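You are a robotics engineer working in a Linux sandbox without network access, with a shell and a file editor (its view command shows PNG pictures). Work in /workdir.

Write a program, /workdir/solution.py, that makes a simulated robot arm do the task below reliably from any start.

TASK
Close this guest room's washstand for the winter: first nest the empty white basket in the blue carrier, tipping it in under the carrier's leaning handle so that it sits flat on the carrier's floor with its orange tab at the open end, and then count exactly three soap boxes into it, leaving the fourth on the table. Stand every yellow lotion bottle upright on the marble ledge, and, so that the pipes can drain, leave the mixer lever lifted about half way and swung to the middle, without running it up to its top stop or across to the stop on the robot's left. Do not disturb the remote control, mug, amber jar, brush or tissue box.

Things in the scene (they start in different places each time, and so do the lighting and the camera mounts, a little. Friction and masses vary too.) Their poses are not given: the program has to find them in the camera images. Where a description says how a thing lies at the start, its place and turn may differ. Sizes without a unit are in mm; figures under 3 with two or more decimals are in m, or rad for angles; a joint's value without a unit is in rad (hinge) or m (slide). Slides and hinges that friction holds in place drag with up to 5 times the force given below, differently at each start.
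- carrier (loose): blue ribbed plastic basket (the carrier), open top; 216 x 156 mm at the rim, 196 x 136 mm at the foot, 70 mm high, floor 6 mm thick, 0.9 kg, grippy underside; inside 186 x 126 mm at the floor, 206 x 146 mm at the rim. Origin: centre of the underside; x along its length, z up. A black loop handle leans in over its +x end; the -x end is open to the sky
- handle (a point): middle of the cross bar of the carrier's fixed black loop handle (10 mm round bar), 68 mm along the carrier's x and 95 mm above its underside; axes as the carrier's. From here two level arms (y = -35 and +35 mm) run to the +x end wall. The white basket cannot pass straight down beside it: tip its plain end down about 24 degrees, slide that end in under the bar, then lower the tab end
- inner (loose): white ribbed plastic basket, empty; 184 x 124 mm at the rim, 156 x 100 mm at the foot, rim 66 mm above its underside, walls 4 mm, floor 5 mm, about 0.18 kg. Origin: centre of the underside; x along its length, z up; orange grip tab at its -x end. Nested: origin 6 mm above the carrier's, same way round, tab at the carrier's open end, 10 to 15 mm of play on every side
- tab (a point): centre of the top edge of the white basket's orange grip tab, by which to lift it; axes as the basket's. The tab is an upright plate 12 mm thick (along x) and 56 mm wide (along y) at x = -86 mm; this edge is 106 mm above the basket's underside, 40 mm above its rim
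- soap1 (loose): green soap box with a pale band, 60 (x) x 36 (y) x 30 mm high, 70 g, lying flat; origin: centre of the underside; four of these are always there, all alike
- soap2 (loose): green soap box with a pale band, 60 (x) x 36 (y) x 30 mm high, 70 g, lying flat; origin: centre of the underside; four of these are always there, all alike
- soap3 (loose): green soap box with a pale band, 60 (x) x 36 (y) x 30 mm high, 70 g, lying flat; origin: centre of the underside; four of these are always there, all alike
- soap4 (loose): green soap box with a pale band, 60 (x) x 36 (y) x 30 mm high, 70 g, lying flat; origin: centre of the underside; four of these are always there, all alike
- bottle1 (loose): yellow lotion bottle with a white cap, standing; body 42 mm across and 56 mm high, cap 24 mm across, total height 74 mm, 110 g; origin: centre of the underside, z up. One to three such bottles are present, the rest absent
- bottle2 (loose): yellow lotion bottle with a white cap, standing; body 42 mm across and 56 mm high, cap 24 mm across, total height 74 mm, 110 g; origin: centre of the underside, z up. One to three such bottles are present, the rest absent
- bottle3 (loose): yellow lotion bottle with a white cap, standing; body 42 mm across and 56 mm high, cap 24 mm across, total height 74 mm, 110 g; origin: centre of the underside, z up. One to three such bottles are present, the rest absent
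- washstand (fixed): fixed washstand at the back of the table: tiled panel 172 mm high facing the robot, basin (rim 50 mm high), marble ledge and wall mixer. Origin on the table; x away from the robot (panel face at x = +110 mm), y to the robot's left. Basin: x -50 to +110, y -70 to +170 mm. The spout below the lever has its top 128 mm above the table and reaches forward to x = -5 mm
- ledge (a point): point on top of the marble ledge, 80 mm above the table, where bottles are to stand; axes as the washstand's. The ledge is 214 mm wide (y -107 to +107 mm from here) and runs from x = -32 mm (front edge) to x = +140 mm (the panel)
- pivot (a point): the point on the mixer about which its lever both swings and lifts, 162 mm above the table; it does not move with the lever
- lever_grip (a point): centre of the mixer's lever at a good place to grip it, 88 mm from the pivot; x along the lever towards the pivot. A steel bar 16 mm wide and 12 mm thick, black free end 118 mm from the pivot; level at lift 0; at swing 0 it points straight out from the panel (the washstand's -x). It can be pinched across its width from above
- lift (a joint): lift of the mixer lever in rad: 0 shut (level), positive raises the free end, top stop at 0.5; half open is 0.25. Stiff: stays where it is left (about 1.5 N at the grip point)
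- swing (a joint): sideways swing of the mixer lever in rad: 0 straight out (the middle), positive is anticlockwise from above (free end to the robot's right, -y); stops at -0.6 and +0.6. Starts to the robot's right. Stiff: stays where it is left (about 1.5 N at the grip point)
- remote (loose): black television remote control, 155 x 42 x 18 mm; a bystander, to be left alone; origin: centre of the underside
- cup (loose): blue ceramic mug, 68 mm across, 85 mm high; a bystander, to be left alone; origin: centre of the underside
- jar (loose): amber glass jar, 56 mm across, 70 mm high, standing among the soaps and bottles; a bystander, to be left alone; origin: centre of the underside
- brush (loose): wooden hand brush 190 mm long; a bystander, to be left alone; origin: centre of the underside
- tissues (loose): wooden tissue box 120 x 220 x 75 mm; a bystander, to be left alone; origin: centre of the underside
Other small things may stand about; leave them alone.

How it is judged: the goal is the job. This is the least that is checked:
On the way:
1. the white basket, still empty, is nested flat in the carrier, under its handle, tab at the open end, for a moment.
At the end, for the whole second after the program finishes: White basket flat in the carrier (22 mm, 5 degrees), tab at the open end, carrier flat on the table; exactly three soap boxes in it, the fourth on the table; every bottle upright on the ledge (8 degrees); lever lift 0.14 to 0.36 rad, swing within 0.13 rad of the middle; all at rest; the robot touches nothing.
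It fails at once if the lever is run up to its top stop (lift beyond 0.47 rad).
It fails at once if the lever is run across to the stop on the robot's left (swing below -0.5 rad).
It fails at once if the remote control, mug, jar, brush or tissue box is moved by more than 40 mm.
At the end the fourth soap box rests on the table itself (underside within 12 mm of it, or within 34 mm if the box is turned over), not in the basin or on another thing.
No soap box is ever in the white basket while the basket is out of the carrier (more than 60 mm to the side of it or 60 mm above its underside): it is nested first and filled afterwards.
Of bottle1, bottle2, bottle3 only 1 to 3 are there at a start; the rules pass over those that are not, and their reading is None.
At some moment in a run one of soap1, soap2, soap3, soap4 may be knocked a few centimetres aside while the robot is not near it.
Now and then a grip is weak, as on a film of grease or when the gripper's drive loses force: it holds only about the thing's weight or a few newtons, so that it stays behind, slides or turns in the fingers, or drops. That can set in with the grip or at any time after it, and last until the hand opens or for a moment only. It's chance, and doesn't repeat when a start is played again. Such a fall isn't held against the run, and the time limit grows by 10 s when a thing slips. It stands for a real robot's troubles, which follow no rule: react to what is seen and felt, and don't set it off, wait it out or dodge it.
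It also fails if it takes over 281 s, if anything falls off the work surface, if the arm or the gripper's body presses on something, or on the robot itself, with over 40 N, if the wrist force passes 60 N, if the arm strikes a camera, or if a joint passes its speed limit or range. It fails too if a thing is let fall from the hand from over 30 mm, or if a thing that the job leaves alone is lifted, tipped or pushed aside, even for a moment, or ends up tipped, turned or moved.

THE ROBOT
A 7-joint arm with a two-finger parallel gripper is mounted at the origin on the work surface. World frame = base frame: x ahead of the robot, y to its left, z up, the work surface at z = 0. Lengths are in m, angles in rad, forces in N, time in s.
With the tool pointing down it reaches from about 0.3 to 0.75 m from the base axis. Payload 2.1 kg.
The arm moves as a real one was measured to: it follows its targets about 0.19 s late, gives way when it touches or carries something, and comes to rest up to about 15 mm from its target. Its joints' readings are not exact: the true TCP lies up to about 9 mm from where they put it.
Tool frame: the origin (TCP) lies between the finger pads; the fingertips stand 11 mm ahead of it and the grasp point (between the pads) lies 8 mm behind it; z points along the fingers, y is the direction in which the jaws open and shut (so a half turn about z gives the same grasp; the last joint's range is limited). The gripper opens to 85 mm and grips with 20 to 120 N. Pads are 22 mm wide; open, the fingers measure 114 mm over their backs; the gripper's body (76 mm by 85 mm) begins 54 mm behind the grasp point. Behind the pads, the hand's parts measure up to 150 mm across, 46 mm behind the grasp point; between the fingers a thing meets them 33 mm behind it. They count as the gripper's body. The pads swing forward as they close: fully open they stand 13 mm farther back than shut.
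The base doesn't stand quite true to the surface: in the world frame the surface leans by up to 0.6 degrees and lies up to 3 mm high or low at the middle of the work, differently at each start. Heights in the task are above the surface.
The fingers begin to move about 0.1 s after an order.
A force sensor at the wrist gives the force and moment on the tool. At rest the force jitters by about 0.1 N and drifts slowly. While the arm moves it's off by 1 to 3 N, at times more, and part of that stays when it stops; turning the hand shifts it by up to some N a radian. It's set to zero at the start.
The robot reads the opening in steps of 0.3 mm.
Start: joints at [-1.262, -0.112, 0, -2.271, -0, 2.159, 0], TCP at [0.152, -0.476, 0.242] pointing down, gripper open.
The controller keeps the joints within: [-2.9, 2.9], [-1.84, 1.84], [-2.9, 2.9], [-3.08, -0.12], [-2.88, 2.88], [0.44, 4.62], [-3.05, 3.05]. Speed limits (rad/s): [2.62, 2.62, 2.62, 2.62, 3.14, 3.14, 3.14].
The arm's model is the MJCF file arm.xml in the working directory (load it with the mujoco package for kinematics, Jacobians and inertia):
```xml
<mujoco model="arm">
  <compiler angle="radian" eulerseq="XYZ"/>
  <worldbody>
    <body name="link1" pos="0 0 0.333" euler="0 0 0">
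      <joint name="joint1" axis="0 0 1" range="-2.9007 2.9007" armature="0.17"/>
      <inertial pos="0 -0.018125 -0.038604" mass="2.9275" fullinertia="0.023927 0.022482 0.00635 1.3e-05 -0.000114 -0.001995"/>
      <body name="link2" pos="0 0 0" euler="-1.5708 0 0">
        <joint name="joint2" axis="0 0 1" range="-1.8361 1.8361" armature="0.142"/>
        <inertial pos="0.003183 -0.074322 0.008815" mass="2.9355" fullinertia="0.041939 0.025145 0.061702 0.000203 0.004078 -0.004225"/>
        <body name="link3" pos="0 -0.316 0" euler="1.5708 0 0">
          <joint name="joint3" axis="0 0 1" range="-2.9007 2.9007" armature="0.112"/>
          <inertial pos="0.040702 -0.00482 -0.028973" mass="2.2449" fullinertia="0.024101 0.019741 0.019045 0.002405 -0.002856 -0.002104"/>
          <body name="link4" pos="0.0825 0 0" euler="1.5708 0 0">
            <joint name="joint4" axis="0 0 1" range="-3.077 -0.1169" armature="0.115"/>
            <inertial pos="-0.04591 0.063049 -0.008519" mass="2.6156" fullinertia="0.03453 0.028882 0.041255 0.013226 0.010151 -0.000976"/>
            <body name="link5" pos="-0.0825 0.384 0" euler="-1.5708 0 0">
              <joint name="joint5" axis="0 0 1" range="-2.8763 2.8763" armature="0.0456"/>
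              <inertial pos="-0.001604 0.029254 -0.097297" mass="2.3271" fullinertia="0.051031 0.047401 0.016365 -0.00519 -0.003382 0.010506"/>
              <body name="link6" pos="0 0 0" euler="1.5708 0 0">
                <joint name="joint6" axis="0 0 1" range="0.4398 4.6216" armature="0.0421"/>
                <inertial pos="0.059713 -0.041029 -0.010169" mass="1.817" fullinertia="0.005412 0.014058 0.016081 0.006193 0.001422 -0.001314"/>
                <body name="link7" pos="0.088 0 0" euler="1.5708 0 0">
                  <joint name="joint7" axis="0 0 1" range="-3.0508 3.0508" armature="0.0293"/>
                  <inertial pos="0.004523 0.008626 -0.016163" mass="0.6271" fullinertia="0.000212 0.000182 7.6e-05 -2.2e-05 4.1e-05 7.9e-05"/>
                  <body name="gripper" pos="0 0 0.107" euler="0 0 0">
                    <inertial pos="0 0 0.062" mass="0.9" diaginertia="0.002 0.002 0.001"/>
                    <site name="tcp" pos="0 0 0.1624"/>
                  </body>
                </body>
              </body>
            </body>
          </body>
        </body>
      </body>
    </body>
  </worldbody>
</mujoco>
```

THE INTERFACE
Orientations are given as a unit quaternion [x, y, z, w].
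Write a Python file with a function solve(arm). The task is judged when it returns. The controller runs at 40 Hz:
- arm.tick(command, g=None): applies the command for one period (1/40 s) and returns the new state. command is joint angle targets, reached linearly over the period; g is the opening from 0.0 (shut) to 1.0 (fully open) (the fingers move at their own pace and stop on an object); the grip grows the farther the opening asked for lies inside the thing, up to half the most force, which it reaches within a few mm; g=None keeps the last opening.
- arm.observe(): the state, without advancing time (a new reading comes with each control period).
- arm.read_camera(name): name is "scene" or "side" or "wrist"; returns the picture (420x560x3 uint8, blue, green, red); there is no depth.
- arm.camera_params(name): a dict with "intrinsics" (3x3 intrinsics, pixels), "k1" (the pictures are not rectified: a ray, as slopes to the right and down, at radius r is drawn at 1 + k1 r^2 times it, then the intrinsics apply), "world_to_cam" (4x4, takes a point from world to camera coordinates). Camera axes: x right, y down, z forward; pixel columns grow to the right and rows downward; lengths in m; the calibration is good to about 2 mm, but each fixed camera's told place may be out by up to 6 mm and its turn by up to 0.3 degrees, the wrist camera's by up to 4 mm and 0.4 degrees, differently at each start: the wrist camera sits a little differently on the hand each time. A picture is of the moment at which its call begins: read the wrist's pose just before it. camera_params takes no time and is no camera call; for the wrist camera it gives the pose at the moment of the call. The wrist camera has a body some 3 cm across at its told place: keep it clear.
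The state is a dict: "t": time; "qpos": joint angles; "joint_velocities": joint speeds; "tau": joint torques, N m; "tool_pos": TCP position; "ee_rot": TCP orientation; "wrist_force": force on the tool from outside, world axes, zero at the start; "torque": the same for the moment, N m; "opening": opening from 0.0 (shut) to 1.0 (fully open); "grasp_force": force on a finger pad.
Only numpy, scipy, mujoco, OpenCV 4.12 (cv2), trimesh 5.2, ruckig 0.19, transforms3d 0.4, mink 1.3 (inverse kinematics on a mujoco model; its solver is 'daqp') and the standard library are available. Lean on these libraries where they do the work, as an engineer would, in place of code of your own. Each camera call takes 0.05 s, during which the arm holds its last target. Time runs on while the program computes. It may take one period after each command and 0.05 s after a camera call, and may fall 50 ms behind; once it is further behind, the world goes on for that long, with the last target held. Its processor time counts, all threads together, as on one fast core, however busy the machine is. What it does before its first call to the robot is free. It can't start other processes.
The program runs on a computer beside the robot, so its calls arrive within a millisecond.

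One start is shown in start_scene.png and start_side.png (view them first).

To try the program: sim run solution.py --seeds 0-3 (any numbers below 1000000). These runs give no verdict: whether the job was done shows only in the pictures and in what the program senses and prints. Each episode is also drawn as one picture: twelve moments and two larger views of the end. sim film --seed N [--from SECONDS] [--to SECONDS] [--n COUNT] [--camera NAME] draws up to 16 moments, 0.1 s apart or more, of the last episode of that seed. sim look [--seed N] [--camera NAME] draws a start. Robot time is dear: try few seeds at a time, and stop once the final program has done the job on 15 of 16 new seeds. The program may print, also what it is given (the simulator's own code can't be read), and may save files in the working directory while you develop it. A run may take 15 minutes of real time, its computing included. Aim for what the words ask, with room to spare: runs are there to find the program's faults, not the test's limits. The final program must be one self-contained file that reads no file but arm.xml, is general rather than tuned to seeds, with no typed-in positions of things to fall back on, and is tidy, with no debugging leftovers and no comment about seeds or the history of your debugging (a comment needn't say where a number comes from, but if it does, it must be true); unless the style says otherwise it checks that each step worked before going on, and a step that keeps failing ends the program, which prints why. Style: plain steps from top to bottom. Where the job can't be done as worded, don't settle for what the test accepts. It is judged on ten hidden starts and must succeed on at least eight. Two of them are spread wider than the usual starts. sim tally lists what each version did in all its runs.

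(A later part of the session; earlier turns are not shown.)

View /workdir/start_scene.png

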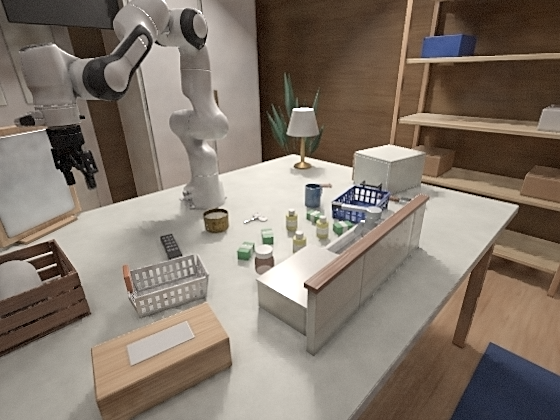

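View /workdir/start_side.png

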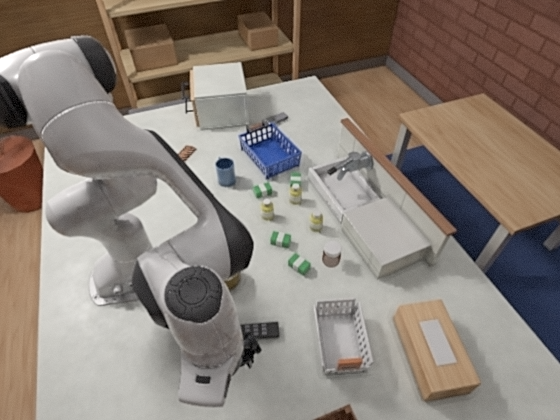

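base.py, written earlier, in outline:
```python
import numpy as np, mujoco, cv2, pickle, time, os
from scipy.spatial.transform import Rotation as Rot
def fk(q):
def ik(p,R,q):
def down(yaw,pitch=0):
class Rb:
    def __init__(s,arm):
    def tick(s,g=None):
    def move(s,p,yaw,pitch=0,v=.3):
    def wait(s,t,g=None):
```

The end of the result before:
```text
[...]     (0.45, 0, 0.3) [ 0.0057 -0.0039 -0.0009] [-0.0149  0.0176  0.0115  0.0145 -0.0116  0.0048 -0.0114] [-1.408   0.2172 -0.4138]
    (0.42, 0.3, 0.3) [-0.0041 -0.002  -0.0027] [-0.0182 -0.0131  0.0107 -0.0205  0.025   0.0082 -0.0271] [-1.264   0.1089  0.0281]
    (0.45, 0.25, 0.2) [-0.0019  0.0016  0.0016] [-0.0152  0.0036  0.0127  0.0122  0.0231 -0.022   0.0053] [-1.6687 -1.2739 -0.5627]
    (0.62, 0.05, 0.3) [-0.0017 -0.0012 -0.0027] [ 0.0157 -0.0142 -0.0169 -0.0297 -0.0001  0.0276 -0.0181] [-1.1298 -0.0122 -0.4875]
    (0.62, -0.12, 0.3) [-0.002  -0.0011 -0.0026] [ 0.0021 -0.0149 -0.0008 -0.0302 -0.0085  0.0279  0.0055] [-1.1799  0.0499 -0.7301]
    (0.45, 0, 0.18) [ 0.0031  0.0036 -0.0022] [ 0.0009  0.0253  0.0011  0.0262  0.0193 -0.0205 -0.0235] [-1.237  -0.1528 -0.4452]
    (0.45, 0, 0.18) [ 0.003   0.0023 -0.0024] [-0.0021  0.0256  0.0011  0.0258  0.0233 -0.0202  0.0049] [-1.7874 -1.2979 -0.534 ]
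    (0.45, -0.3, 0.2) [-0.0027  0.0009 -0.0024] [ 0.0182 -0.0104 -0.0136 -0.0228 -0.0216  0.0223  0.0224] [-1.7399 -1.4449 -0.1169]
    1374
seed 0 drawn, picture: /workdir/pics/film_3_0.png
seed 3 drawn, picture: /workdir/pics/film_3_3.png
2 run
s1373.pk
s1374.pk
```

```bash
cd /workdir; mv data/s1373.pk data/a0.pk; mv data/s1374.pk data/a3.pk; python -c "
import cv2,numpy as np,pickle
for k in '03':
  V,L=pickle.load(open(f'data/a{k}.pk','rb'))
  I=[v['img'] for v in V[2:]]
  cv2.imwrite(f'm{k}.png',np.vstack([np.hstack(I[i:i+3]) for i in range(0,12,3)]))"
```

View /workdir/m0.png

View /workdir/m3.png

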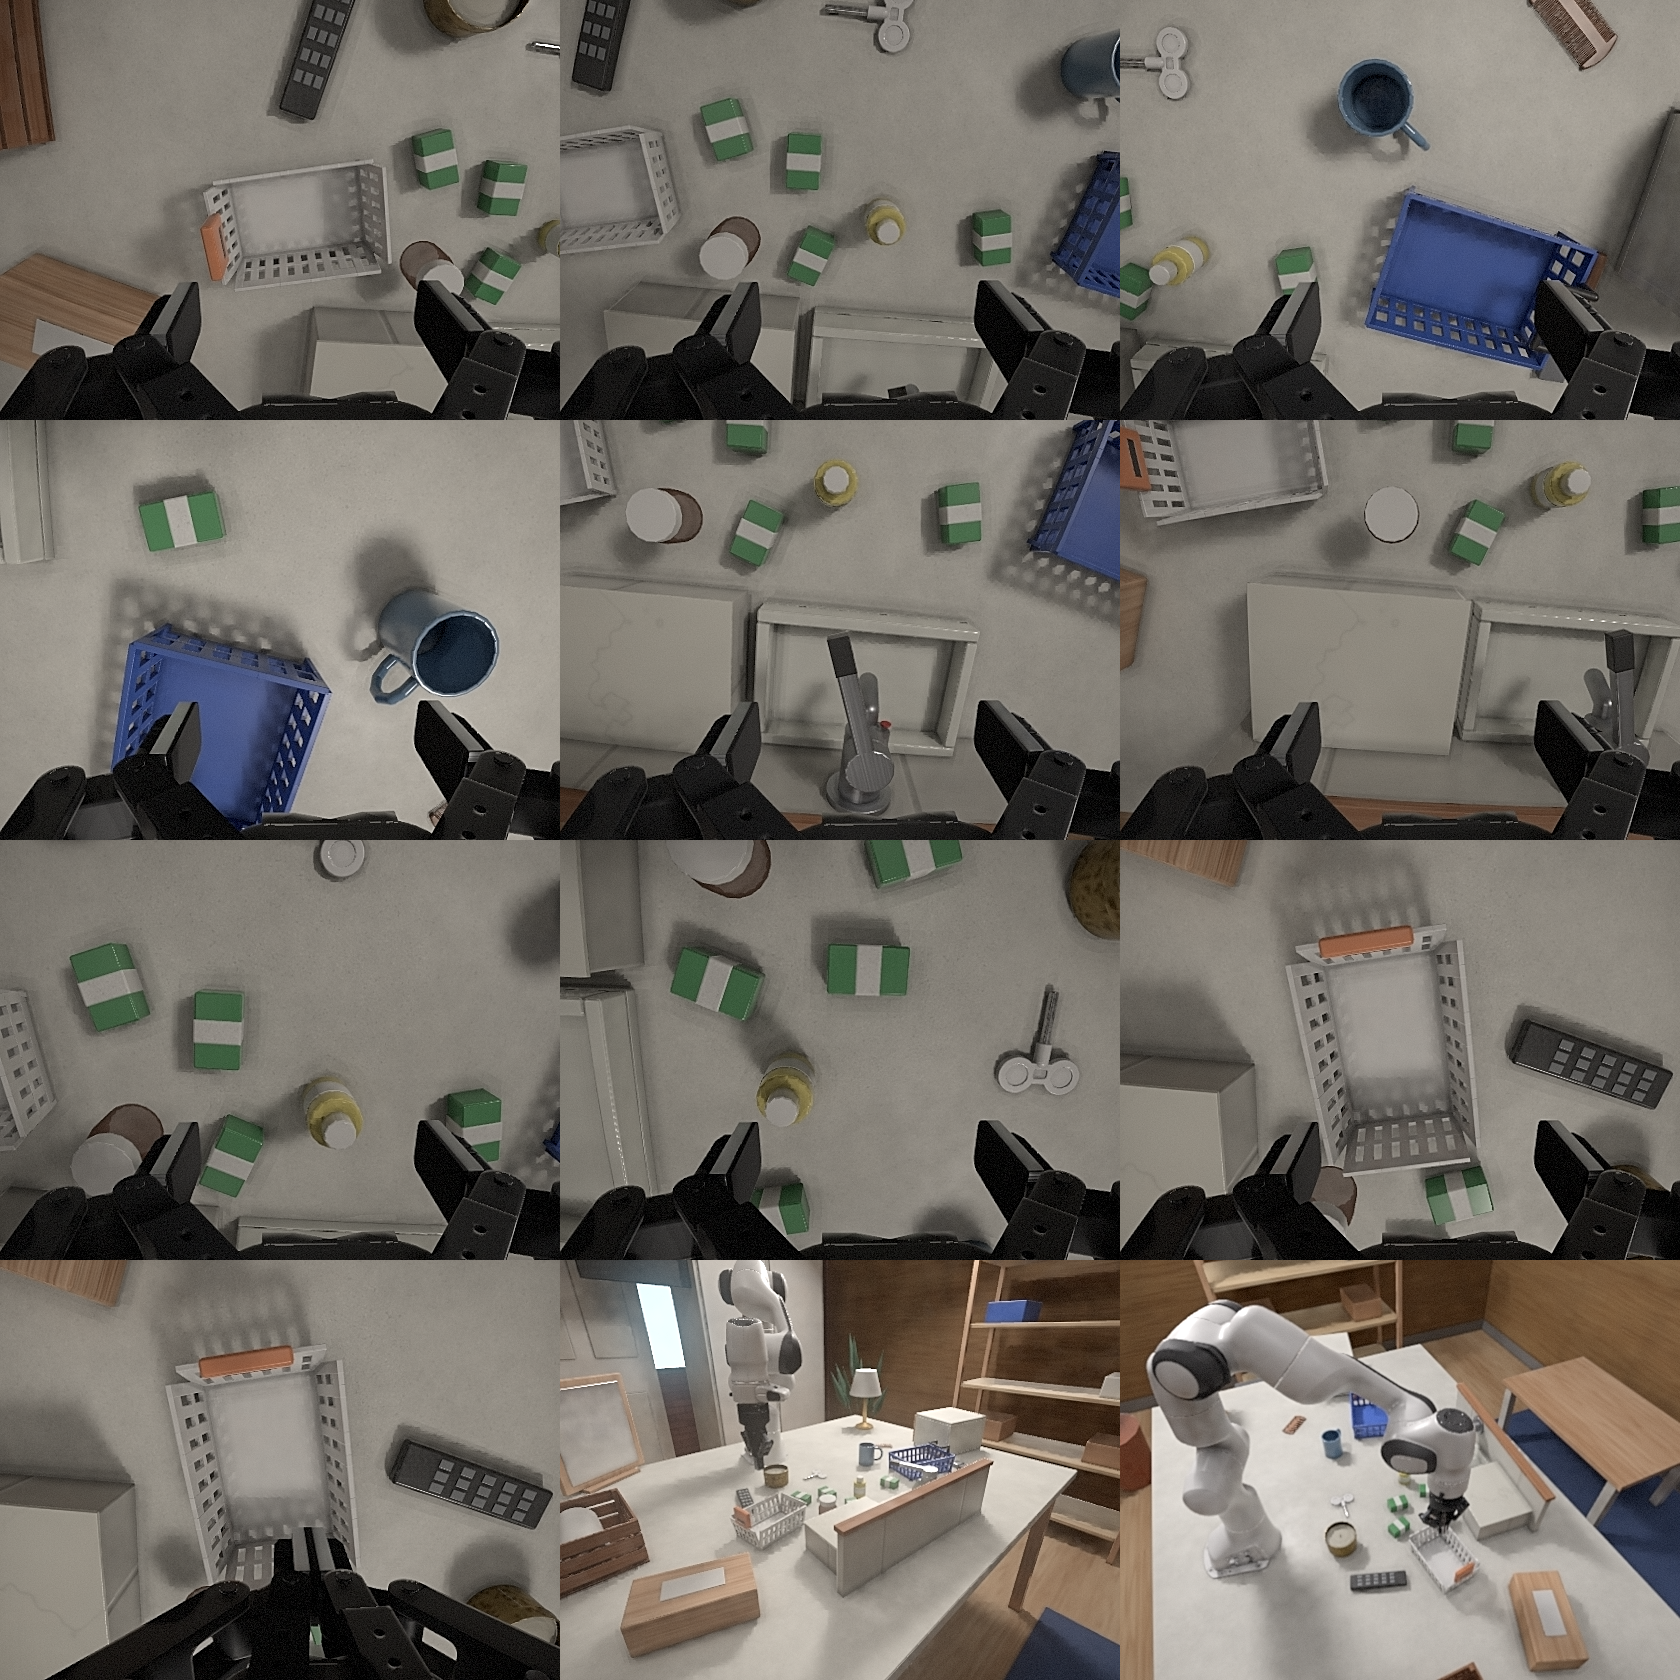

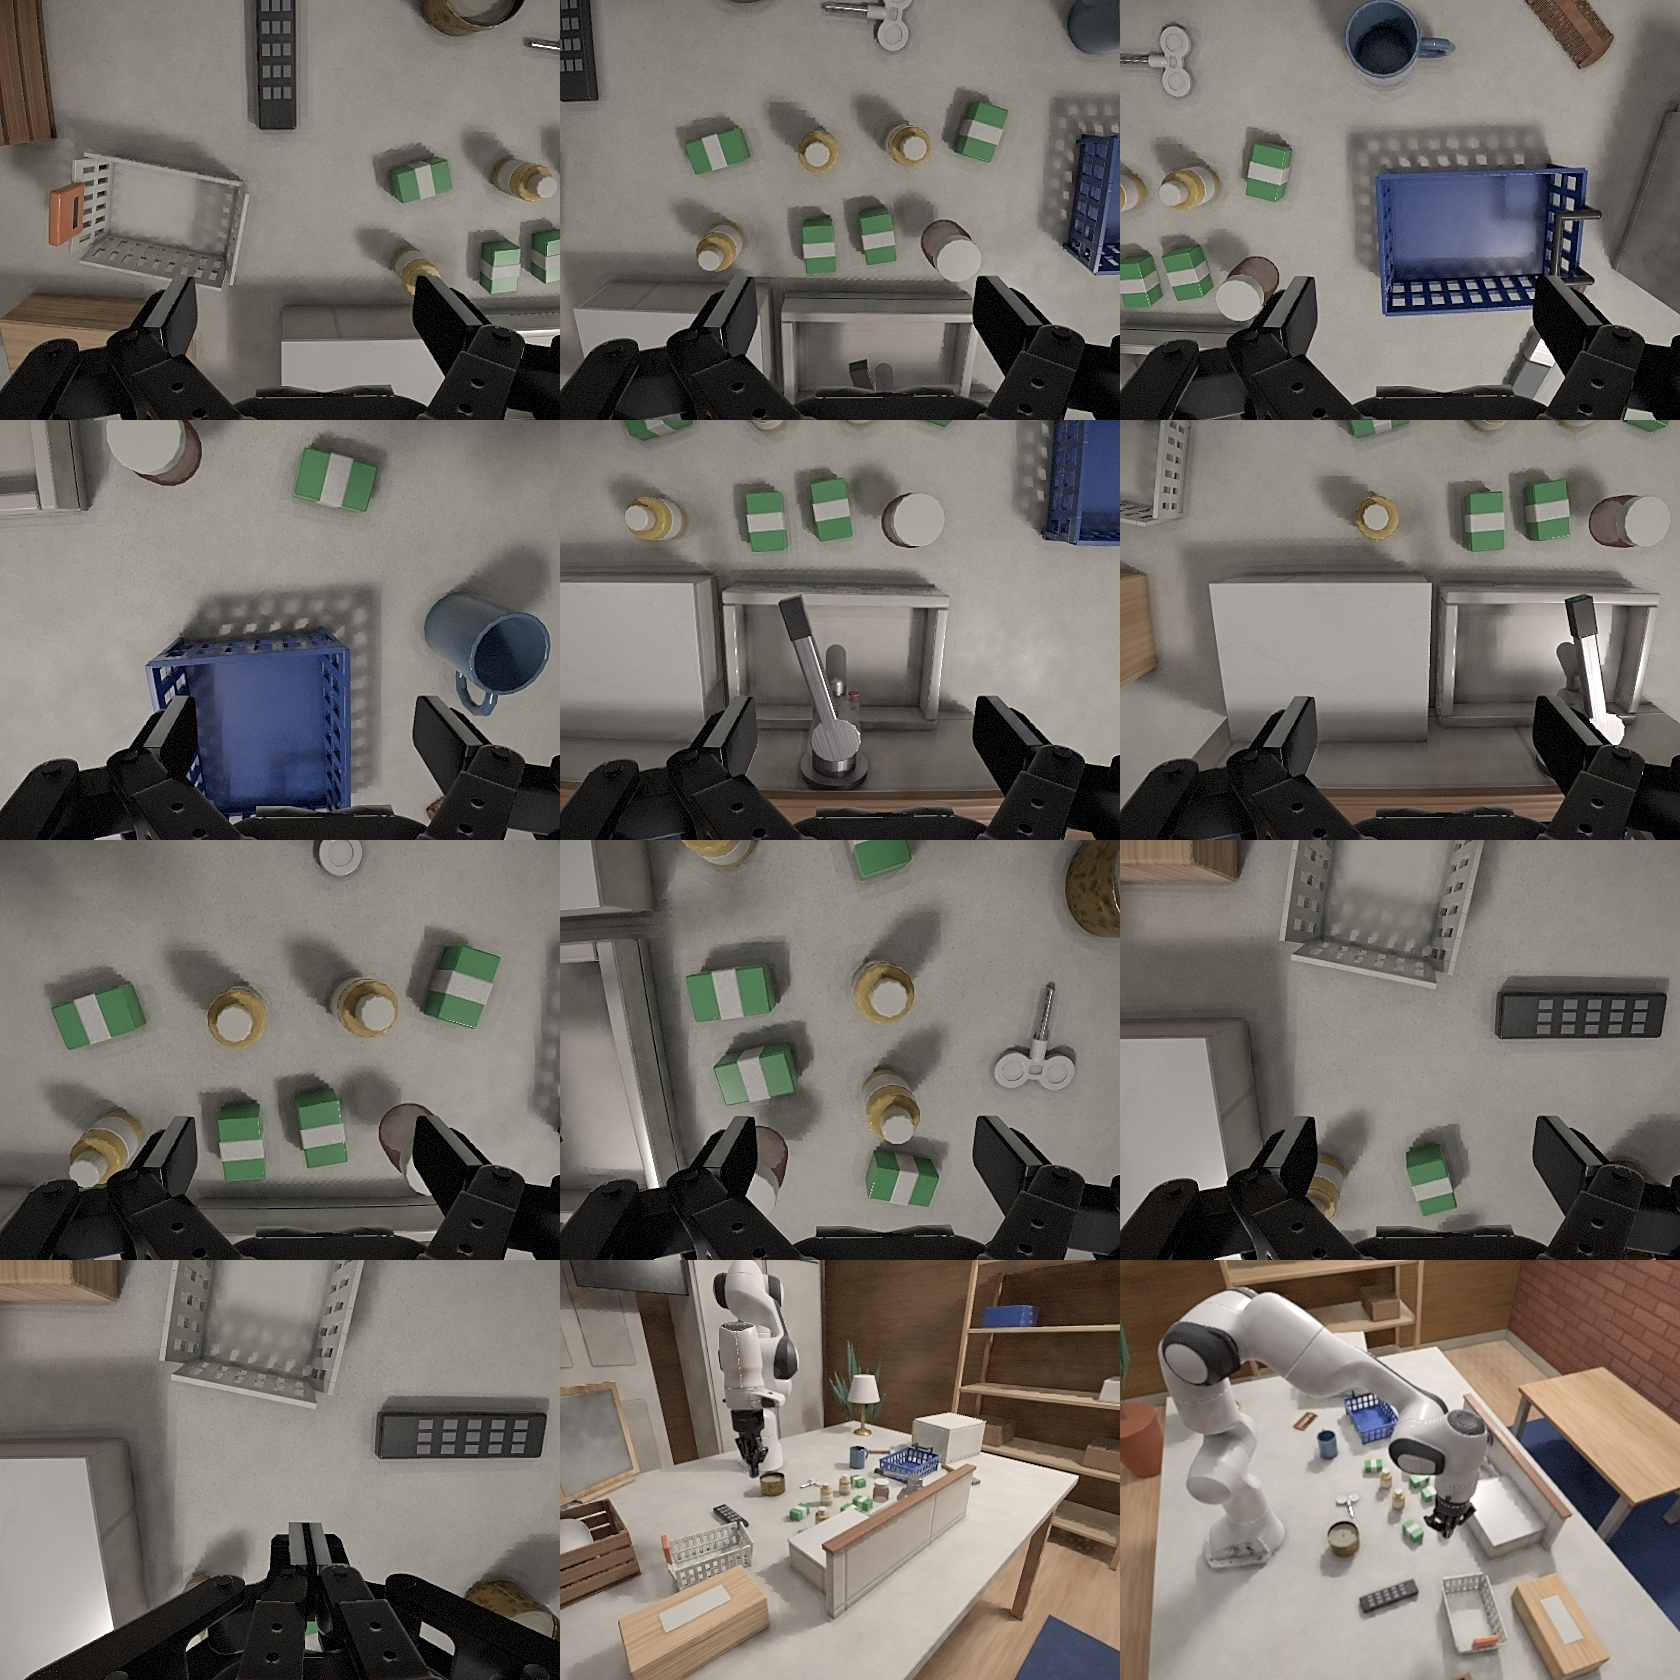

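```bash
cd /workdir; cat > an.py <<'E'
from base import *
V,L=pickle.load(open('data/a0.pk','rb'))
t=np.array([s['t'] for q,s in L]);Q=np.array([q for q,s in L]);A=np.array([s['qpos'] for q,s in L]);F=np.array([s['wrist_force'] for q,s in L]);Tq=np.array([s['torque'] for q,s in L])
try:
    import matplotlib; print('mpl')
except Exception as e: print(e)
def plot(rows,name,t):
    H=150;im=np.full((H*len(rows),1600,3),255,np.uint8)
    for i,r in enumerate(rows):
        lo=min(x.min() for x in r);hi=max(x.max() for x in r)+1e-9
        y0=int(i*H+H-5-(0-lo)/(hi-lo)*(H-10)); 
        if lo<0<hi: cv2.line(im,(0,y0),(1600,y0),(200,200,200))
        for x,c in zip(r,[(255,0,0),(0,0,255),(0,150,0),(0,0,0)]):
            cv2.polylines(im,[np.c_[(t-t[0])/(t[-1]-t[0])*1599,i*H+H-5-(x-lo)/(hi-lo)*(H-10)].astype(np.int32)],False,c)
        cv2.putText(im,f'{lo:.4f} {hi:.4f}',(5,i*H+15),0,.5,(0,0,0))
    cv2.imwrite(name,im)
if __name__=='__main__':
  Vd=np.gradient(Q,t,axis=0)
  plot([[Q[:,j]-A[:,j],.1*Vd[:,j]] for j in range(7)]+[list(F.T),list(Tq.T)],'m.png',t)
  for j in range(7):
    v=np.gradient(A[:,j],t); a=np.gradient(v,t); m=abs(v)>.03
    X=np.c_[v,np.sign(v),a,np.ones_like(v)][m]; c=np.linalg.lstsq(X,(Q-A)[m,j],rcond=None)[0]; print(j,c,np.std(X@c-(Q-A)[m,j]))
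  for k in '03':
    V,L=pickle.load(open(f'data/a{k}.pk','rb'))
    for v in V[2:4]:
      s=v['st'];T=np.eye(4);T[:3,:3]=Rot.from_quat(s['ee_rot']).as_matrix();T[:3,3]=s['tool_pos']
      print(np.linalg.inv(v['par']['world_to_cam']@T)[:3],v['par']['intrinsics'].ravel(),v['par']['k1'],fk(s['qpos'])[0]-s['tool_pos'])
    print([round(s['opening'],2) for q,s in L[-48:]])
E
python an.py
```

View /workdir/m.png

```text
No module named 'matplotlib'
0 [0.1418 0.0196 0.0143 0.0005] 0.008102233012969095
1 [ 0.2723  0.0152  0.0318 -0.0092] 0.010538920119568487
2 [ 0.1312  0.0104  0.0169 -0.0028] 0.008650579067972723
3 [0.2345 0.022  0.0227 0.0007] 0.011881937158964675
4 [ 0.1866  0.0194  0.0086 -0.0004] 0.0023057675875865716
5 [ 0.2091  0.02    0.0157 -0.0027] 0.006208566884959834
6 [0.1869 0.0199 0.0138 0.0012] 0.012777491427055847
[[ 0.0001  0.9603  0.2789 -0.0711]
 [-1.     -0.0001  0.0007  0.0093]
 [ 0.0007 -0.2789  0.9603 -0.1316]] [366.6744   0.     281.1714   0.     366.6744 214.7478   0.       0.       1.    ] -0.08359454566481708 [ 0.  0. -0.]
[[ 0.0001  0.9603  0.2789 -0.0711]
 [-1.     -0.0001  0.0007  0.0093]
 [ 0.0007 -0.2789  0.9603 -0.1316]] [366.6744   0.     281.1714   0.     366.6744 214.7478   0.       0.       1.    ] -0.08359454566481708 [ 0.  0. -0.]
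[1.0, 1.0, 1.0, 1.0, 1.0, 0.97, 0.93, 0.9, 0.86, 0.82, 0.78, 0.73, 0.69, 0.65, 0.6, 0.56, 0.52, 0.47, 0.42, 0.38, 0.33, 0.28, 0.24, 0.19, 0.14, 0.1, 0.05, 0.01, 0.0, 0.0, 0.0, 0.0, 0.0, 0.0, 0.0, 0.0, 0.0, 0.0, 0.0, 0.0, 0.0, 0.0, 0.0, 0.0, 0.0, 0.0, 0.0, 0.0]
[[ 0.0001  0.9603  0.2789 -0.0711]
 [-1.     -0.0001  0.0007  0.0093]
 [ 0.0007 -0.2789  0.9603 -0.1316]] [366.6744   0.     281.1714   0.     366.6744 214.7478   0.       0.       1.    ] -0.08359454566481708 [ 0.  0. -0.]
[[ 0.0001  0.9603  0.2789 -0.0711]
 [-1.     -0.0001  0.0007  0.0093]
 [ 0.0007 -0.2789  0.9603 -0.1316]] [366.6744   0.     281.1714   0.     366.6744 214.7478   0.       0.       1.    ] -0.08359454566481708 [ 0.  0. -0.]
[1.0, 1.0, 1.0, 1.0, 1.0, 0.97, 0.93, 0.9, 0.86, 0.82, 0.78, 0.73, 0.69, 0.65, 0.6, 0.56, 0.52, 0.47, 0.42, 0.38, 0.33, 0.28, 0.24, 0.19, 0.14, 0.1, 0.05, 0.01, 0.0, 0.0, 0.0, 0.0, 0.0, 0.0, 0.0, 0.0, 0.0, 0.0, 0.0, 0.0, 0.0, 0.0, 0.0, 0.0, 0.0, 0.0, 0.0, 0.0]
```

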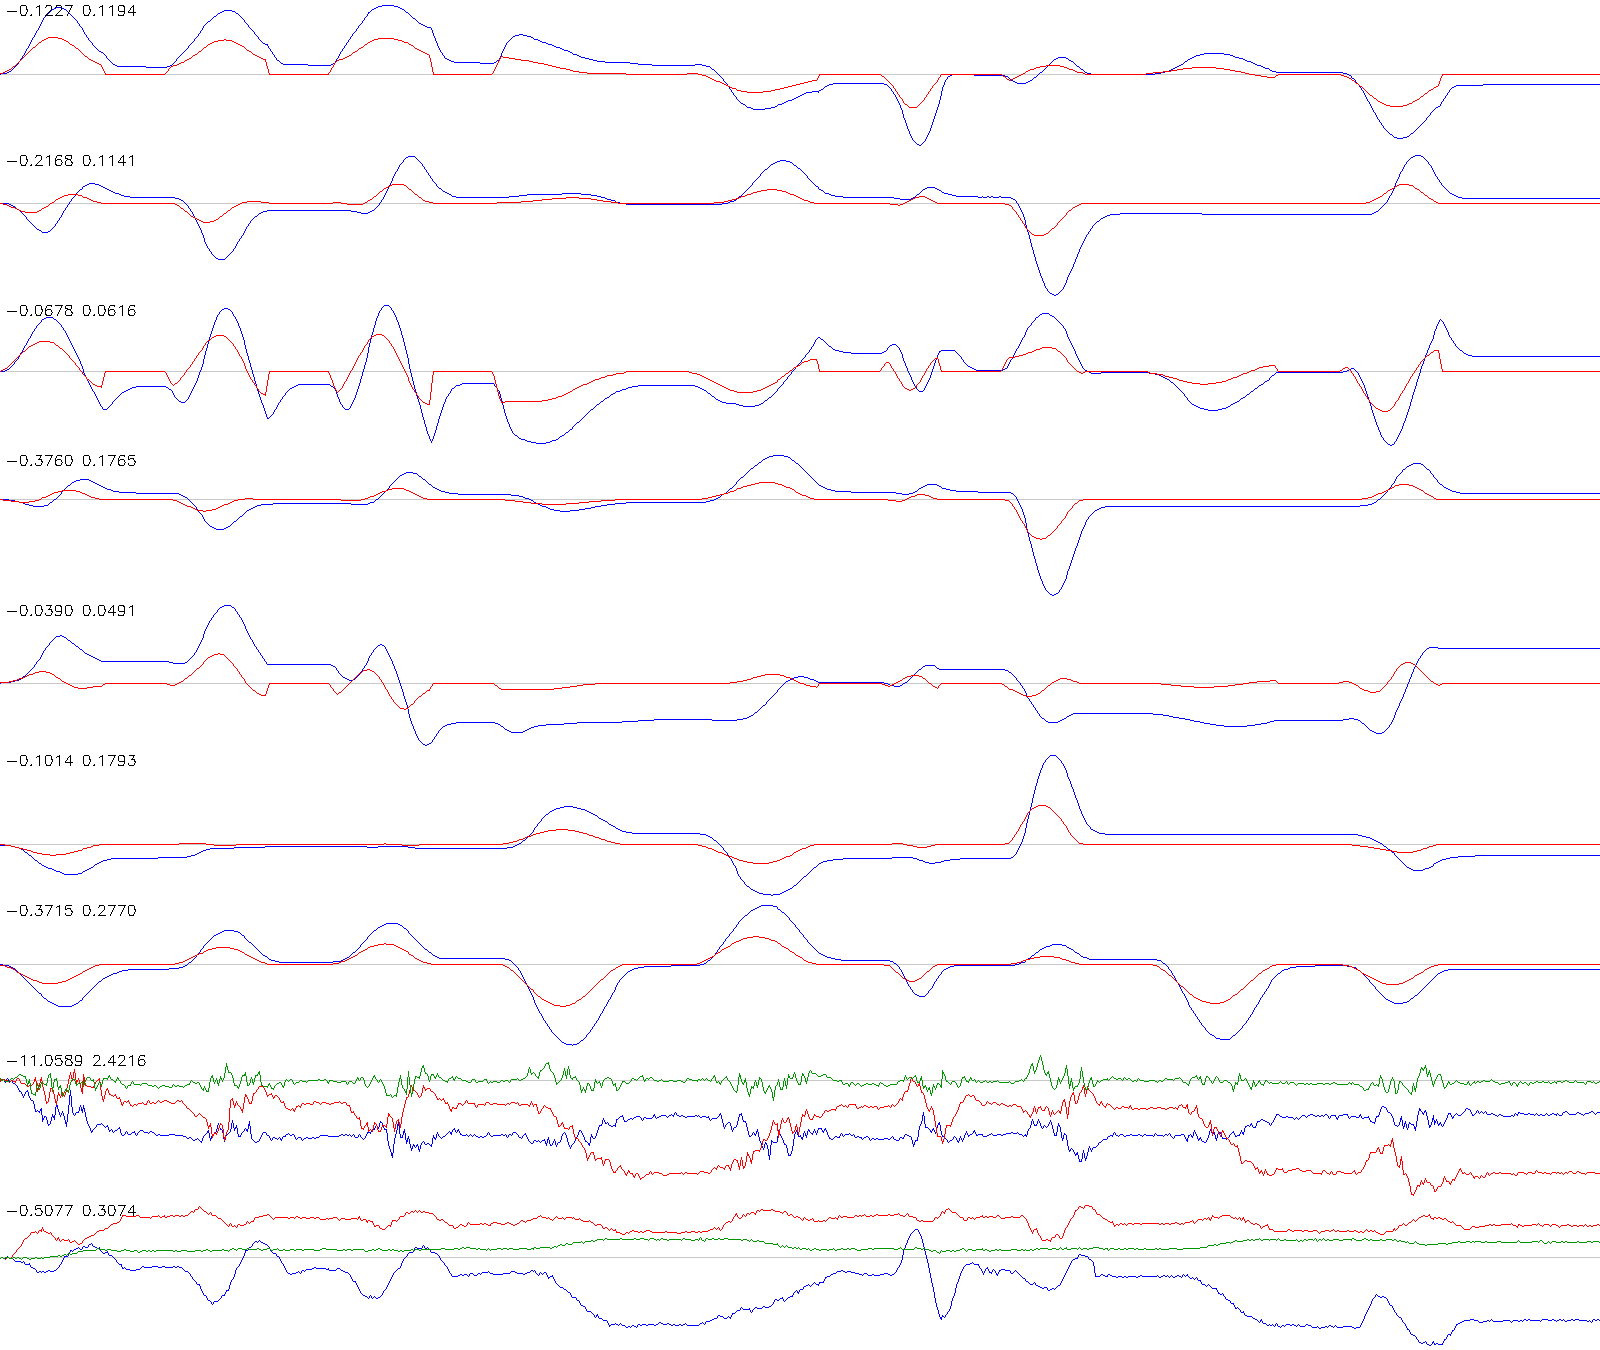

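```bash
cd /workdir; cat base.py > p2.py; cat >> p2.py <<'E'
class R2(Rb):
    def __init__(s,a):
        super().__init__(a); s.last=s.q.copy(); s.I=np.zeros(7); s.G=(0,0,0)
    def tick(s,g=None):
        kp,ki,ff=s.G
        v=(s.q-s.last)/DT; e=s.last-s.s['qpos']; s.last=s.q.copy()
        s.lag=getattr(s,'lag',s.q.copy())
        e=s.lag-s.s['qpos']; s.lag=s.lag+(s.q-s.lag)*DT/(0.19-ff+DT/2)
        s.I=np.clip(s.I+ki*DT*e,-.04,.04)
        s.s=s.a.tick(s.q+ff*v+kp*e+s.I,g); s.log.append((s.lag.copy(),s.s))
def solve(arm):
    r=R2(arm); r.G=(1,4,.1); r.move((.45,-.1,.3),0)
    for G in [(1,5,.1),(2,8,.1),(3,12,.1),(2,16,.1),(4,10,.1)]:
        r.G=G; n=len(r.log)
        r.move((.5,.2,.3),1.0); r.wait(.7); r.move((.5,.2,.22),1.0,v=.08); r.wait(.7); r.move((.505,.204,.22),1.0); r.wait(.7); r.move((.45,-.1,.3),0); r.wait(.7)
    pickle.dump(r.log,open('data/ctl.pk','wb'))
E
sim run p2.py --seeds 0; cat > an2.py <<'E'
from an import *
L=pickle.load(open('data/ctl.pk','rb'));t=np.array([s['t'] for q,s in L])
E=np.array([np.r_[fk(s['qpos'])[0]-fk(q)[0],Rot.from_matrix(fk(s['qpos'])[1]@fk(q)[1].T).as_rotvec()] for q,s in L])
F=np.array([s['wrist_force'] for q,s in L]);P=np.array([s['tool_pos'] for q,s in L])
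plot([[E[:,j]] for j in range(6)]+[list(F.T),[P[:,1]],[P[:,2]]],'m.png',t)
E
python an2.py
cat > an3.py <<'E'
from base import *
def proj(v,P):
    T=v['par']['world_to_cam'];c=P@T[:3,:3].T+T[:3,3];x=c[...,:2]/c[...,2:];x=x*(1+v['par']['k1']*(x**2).sum(-1,keepdims=True));K=v['par']['intrinsics'];return x*K[0,0]+K[:2,2]
def back(v,uv,z):
    K=v['par']['intrinsics'];d=(np.array(uv,float)-K[:2,2])/K[0,0];x=d
    for i in range(9): x=d/(1+v['par']['k1']*(x**2).sum())
    T=np.linalg.inv(v['par']['world_to_cam']);r=T[:3,:3]@np.r_[x,1];return T[:3,3]+r*(z-T[2,3])/r[2]
if __name__=='__main__':
  rows=[]
  for k in '03':
    V,L=pickle.load(open(f'data/a{k}.pk','rb'))
    rows.append(np.hstack([cv2.resize(V[i]['img'][130:],None,fx=1.8,fy=1.8,interpolation=cv2.INTER_CUBIC) for i in (6,7)]))
  cv2.imwrite('m2.png',np.vstack(rows))
E
python an3.py
```

View /workdir/m.png

View /workdir/m2.png

```text
seed 0: stopped at 10.82 s: joint 7 passed its speed limit (10.82 s)
  peaks (forces smoothed over 0.04 s; joint_speed as a share of its limit): {'wrist_N': 37.99, 'joint_speed': 1.16}
seed 0 drawn, picture: /workdir/pics/film_4_0.png
1 run
No module named 'matplotlib'
Traceback (most recent call last):
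  File "/workdir/an2.py", line 2, in <module>
    L=pickle.load(open('data/ctl.pk','rb'));t=np.array([s['t'] for q,s in L])
                  ~~~~^^^^^^^^^^^^^^^^^^^^
FileNotFoundError: [Errno 2] No such file or directory: 'data/ctl.pk'
```

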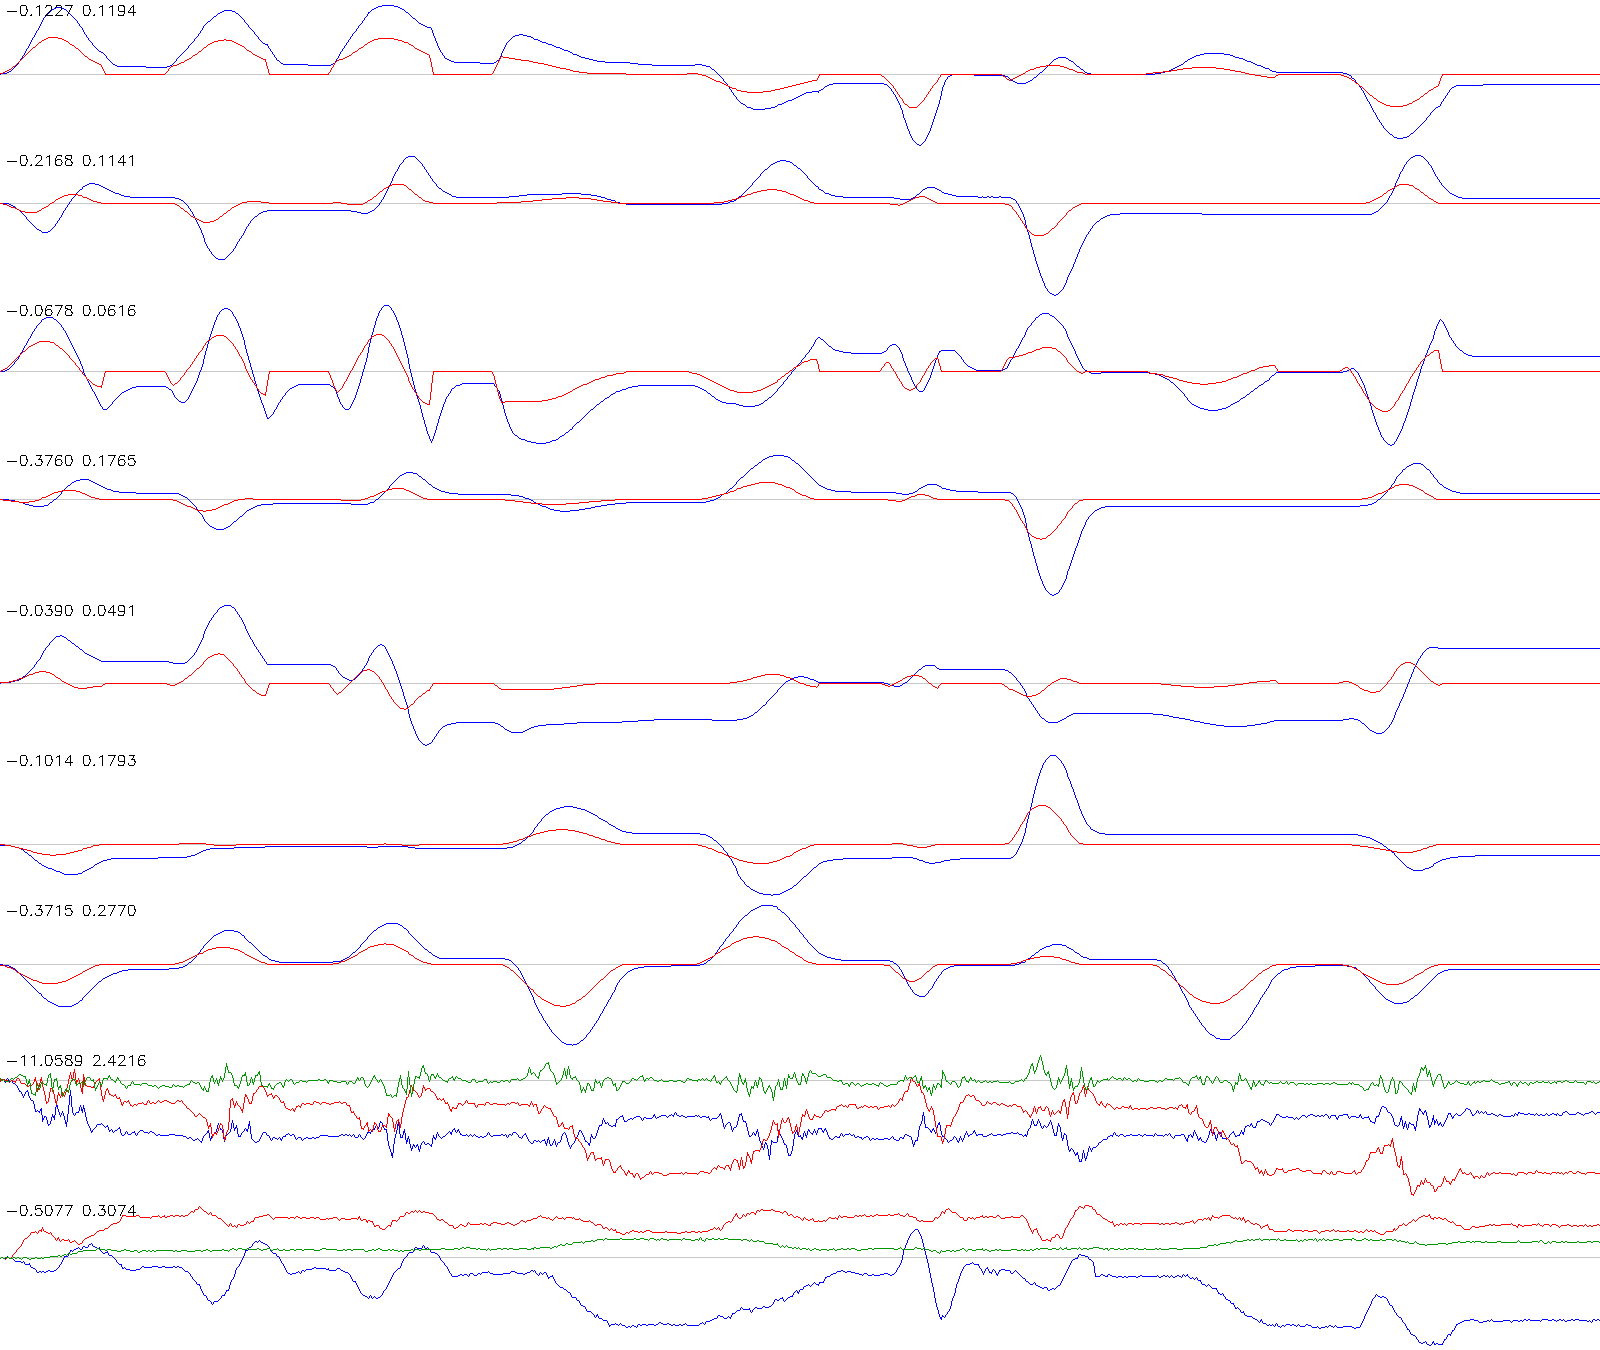

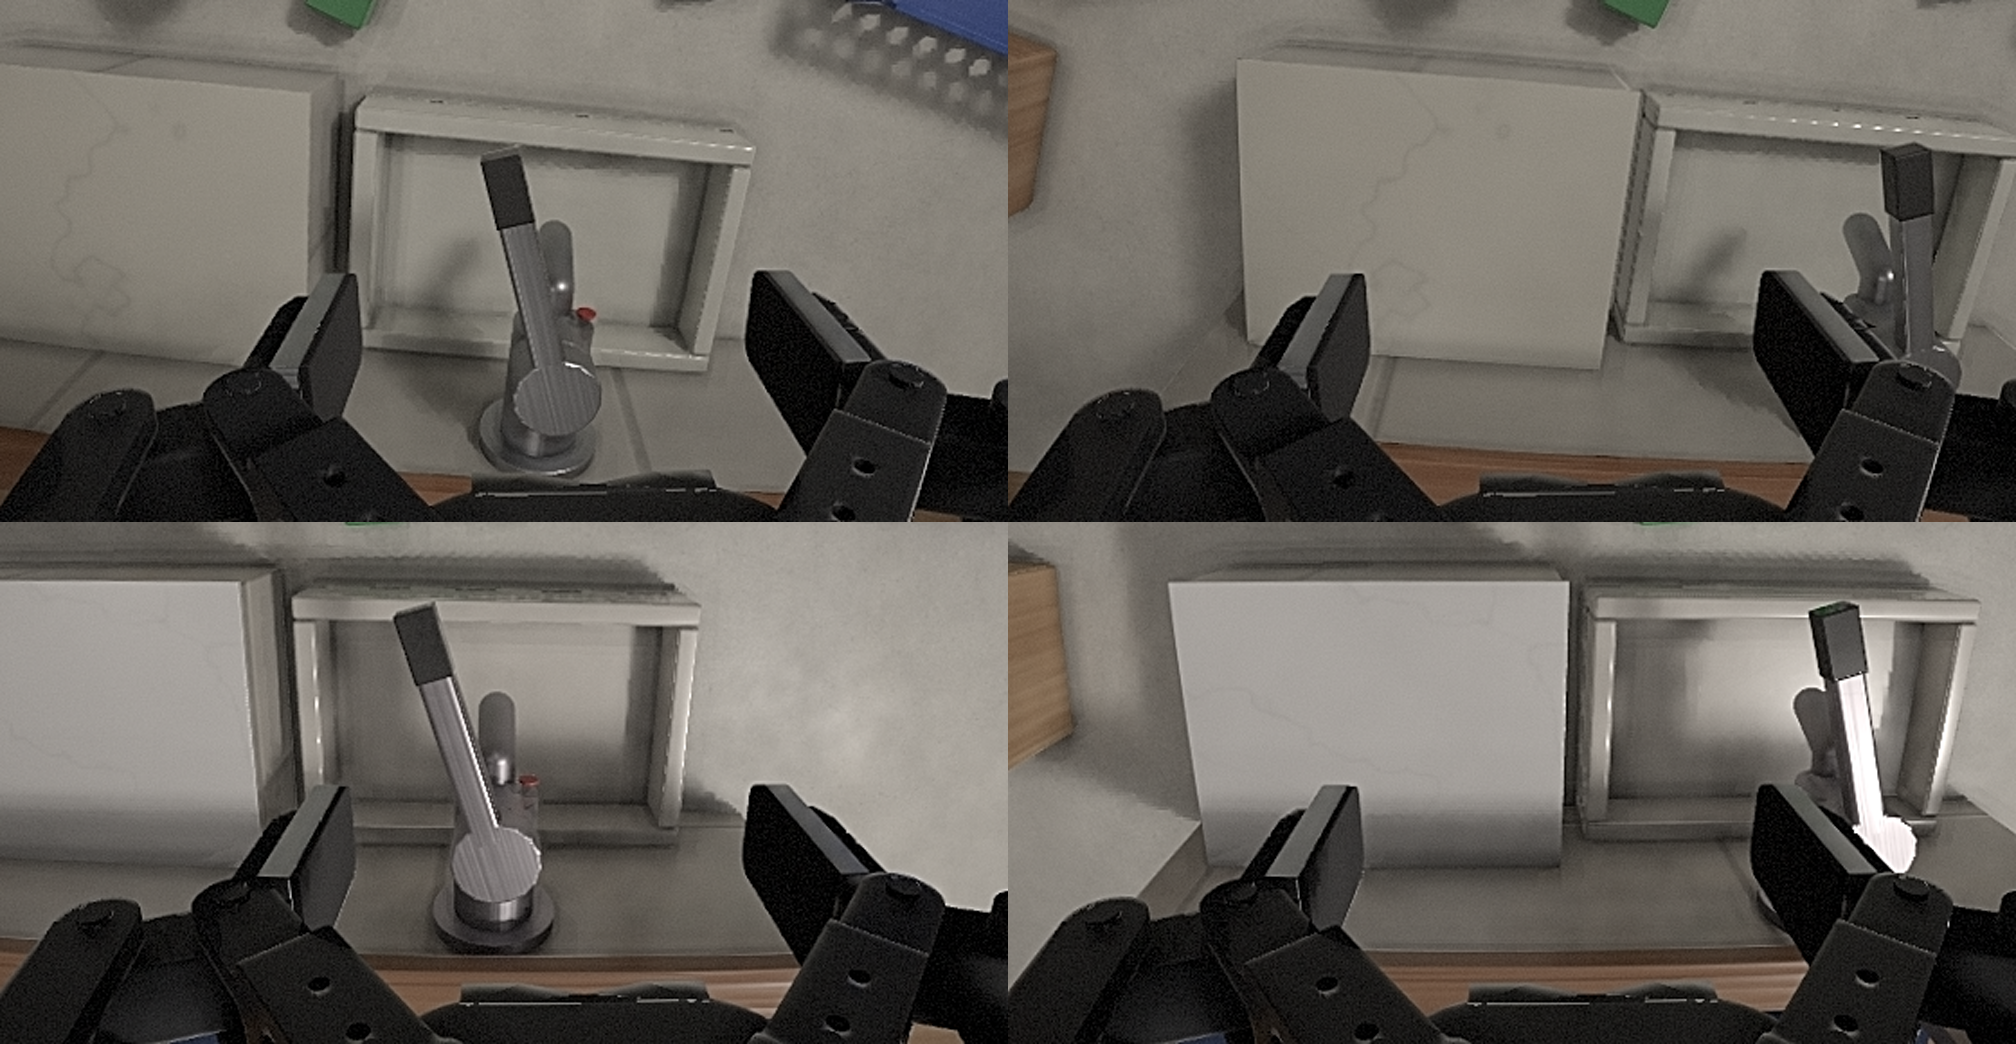

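```bash
cd /workdir; cat > idn.py <<'E'
from base import *
V,L=pickle.load(open('data/a0.pk','rb'))
t=np.array([s['t'] for q,s in L]);Q=np.array([q for q,s in L]);A=np.array([s['qpos'] for q,s in L]);Vv=np.array([s['joint_velocities'] for q,s in L]);Tau=np.array([s['tau'] for q,s in L])
Acc=np.gradient(Vv,t,axis=0)
Js=[];G=[];ID=[]
for a,v,ac in zip(A,Vv,Acc):
    D.qpos[:]=a;D.qvel[:]=v;mujoco.mj_forward(M,D);J=np.zeros((6,7));mujoco.mj_jacSite(M,D,J[:3],J[3:],0);Js.append(J);G.append(D.qfrc_bias.copy());m=np.zeros(7);mujoco.mj_mulM(M,D,m,ac);ID.append(m)
Js=np.array(Js);G=np.array(G);ID=np.array(ID)
print((Tau-G)[[70,140,200,300]]); 
for d in [0,.0125,.025,.0375,.05,.075,.1]:
  for off in [0,.16]:
    C=np.array([np.interp(t-d,t,Q[:,j]) for j in range(7)]).T;E=C-A
    X=[];Y=[]
    for i in range(len(t)):
        J=Js[i].copy(); z=fk(A[i])[1][:,2]; J[:3]+=np.cross(J[3:].T,-off*z).T
        JJ=[J[:3].T@J[:3],J[3:].T@J[3:]]
        x=np.c_[np.diag(E[i]),JJ[0]@E[i],JJ[1]@E[i],-np.diag(Vv[i]),-JJ[0]@Vv[i],-JJ[1]@Vv[i]]
        X.append(x);Y.append(Tau[i]-G[i])
    X=np.vstack(X);Y=np.concatenate(Y);c=np.linalg.lstsq(X,Y,rcond=None)[0];print(d,off,np.std(X@c-Y).round(3),c.round(1))
for j in range(7):
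    m=abs(Vv[:,j])>.03;X=np.c_[np.sign(Vv[m,j]),Vv[m,j],np.ones(m.sum())];y=(Tau-G-ID)[m,j];c=np.linalg.lstsq(X,y,rcond=None)[0];print(j,c,np.std(X@c-y))
E
python idn.py
```

```text
[[ 0.6182  0.2285 -0.6071  1.3562  0.6141 -0.6149 -0.395 ]
 [-0.904  -0.6769 -2.1797 -0.6787  0.5878 -0.3351  0.3438]
 [-0.1191  1.5792 -0.377   1.9061  1.1335  0.5245  0.4104]
 [ 1.0913 -0.2008 -0.1001 -0.2855 -1.1241  0.6253 -0.2417]]
0 0 0.389 [ 44.4  32.6  48.3  20.1  36.   22.    4.  144.    5.8   8.9   6.3   8.3   5.5   7.8   2.9   0.5  19.7   1.2]
0 0.16 0.345 [ 33.8  25.3  42.4  20.8  40.4  21.1   4.1 179.    5.9   6.5   5.5   6.7   5.3   5.9   3.3   0.5  25.9   1.3]
0.0125 0 0.361 [ 47.   34.8  50.4  21.9  35.3  22.7   5.  163.2   6.9   8.9   6.8   8.3   5.9   7.6   2.7   0.7  21.    1.3]
0.0125 0.16 0.305 [ 35.3  26.5  45.1  22.5  39.9  21.9   5.  203.    7.2   6.4   6.    6.9   5.7   5.7   3.2   0.7  27.5   1.4]
0.025 0 0.332 [ 49.8  36.8  52.2  23.7  34.4  23.2   6.2 186.9   8.2   8.8   7.2   8.3   6.3   7.3   2.5   0.9  22.7   1.5]
0.025 0.16 0.259 [ 36.6  27.5  47.6  24.1  39.1  22.5   6.1 232.8   8.9   6.3   6.3   7.    6.    5.3   3.1   0.8  29.4   1.7]
0.0375 0 0.309 [ 52.4  38.7  53.5  25.4  33.2  23.5   7.5 212.9   9.6   8.6   7.5   8.    6.6   6.9   2.2   1.   24.2   1.6]
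0.0375 0.16 0.214 [ 37.6  28.1  50.   25.6  38.1  23.    7.3 266.   10.7   6.    6.6   7.    6.2   4.9   2.9   1.   31.2   1.9]
0.05 0 0.291 [ 55.2  40.4  54.3  26.8  31.9  23.8   8.8 244.5  11.    8.4   7.7   7.7   6.8   6.4   1.9   1.2  25.9   1.8]
0.05 0.16 0.166 [ 38.5  28.3  52.2  26.6  36.8  23.3   8.6 307.   12.8   5.7   6.9   6.9   6.4   4.4   2.7   1.1  33.2   2.1]
0.075 0 0.303 [ 60.7  43.1  53.6  27.6  29.7  24.4  10.4 315.6  12.9   7.6   7.9   6.4   6.8   4.9   1.1   1.2  28.2   1.7]
0.075 0.16 0.134 [ 39.5  27.8  55.   26.   34.8  24.4  10.  403.1  15.6   4.8   7.1   6.    6.1   3.2   2.1   1.1  36.4   2.1]
0.1 0 0.383 [ 65.9  45.2  49.8  24.7  29.3  26.    9.8 387.4  12.5   6.5   7.5   4.7   6.    3.    0.3   0.9  27.8   1.3]
0.1 0.16 0.243 [ 40.   26.8  54.8  20.9  34.6  26.8   9.1 507.7  15.7   3.7   7.1   4.4   5.    1.8   1.6   0.8  36.4   1.7]
0 [ 0.7392 -0.4053 -0.1109] 0.2828514618114536
1 [ 0.933   0.3965 -0.65  ] 0.19183259564771235
2 [ 0.6148 -1.2393 -0.0902] 0.2480042605928993
3 [ 0.9605 -0.049   0.2789] 0.13778463536569532
4 [ 1.1837 -0.5578  0.1031] 0.09740086576530839
5 [0.6045 0.0286 0.0002] 0.06396557831769824
6 [ 0.408  -0.0537  0.0049] 0.030003223558247215
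```

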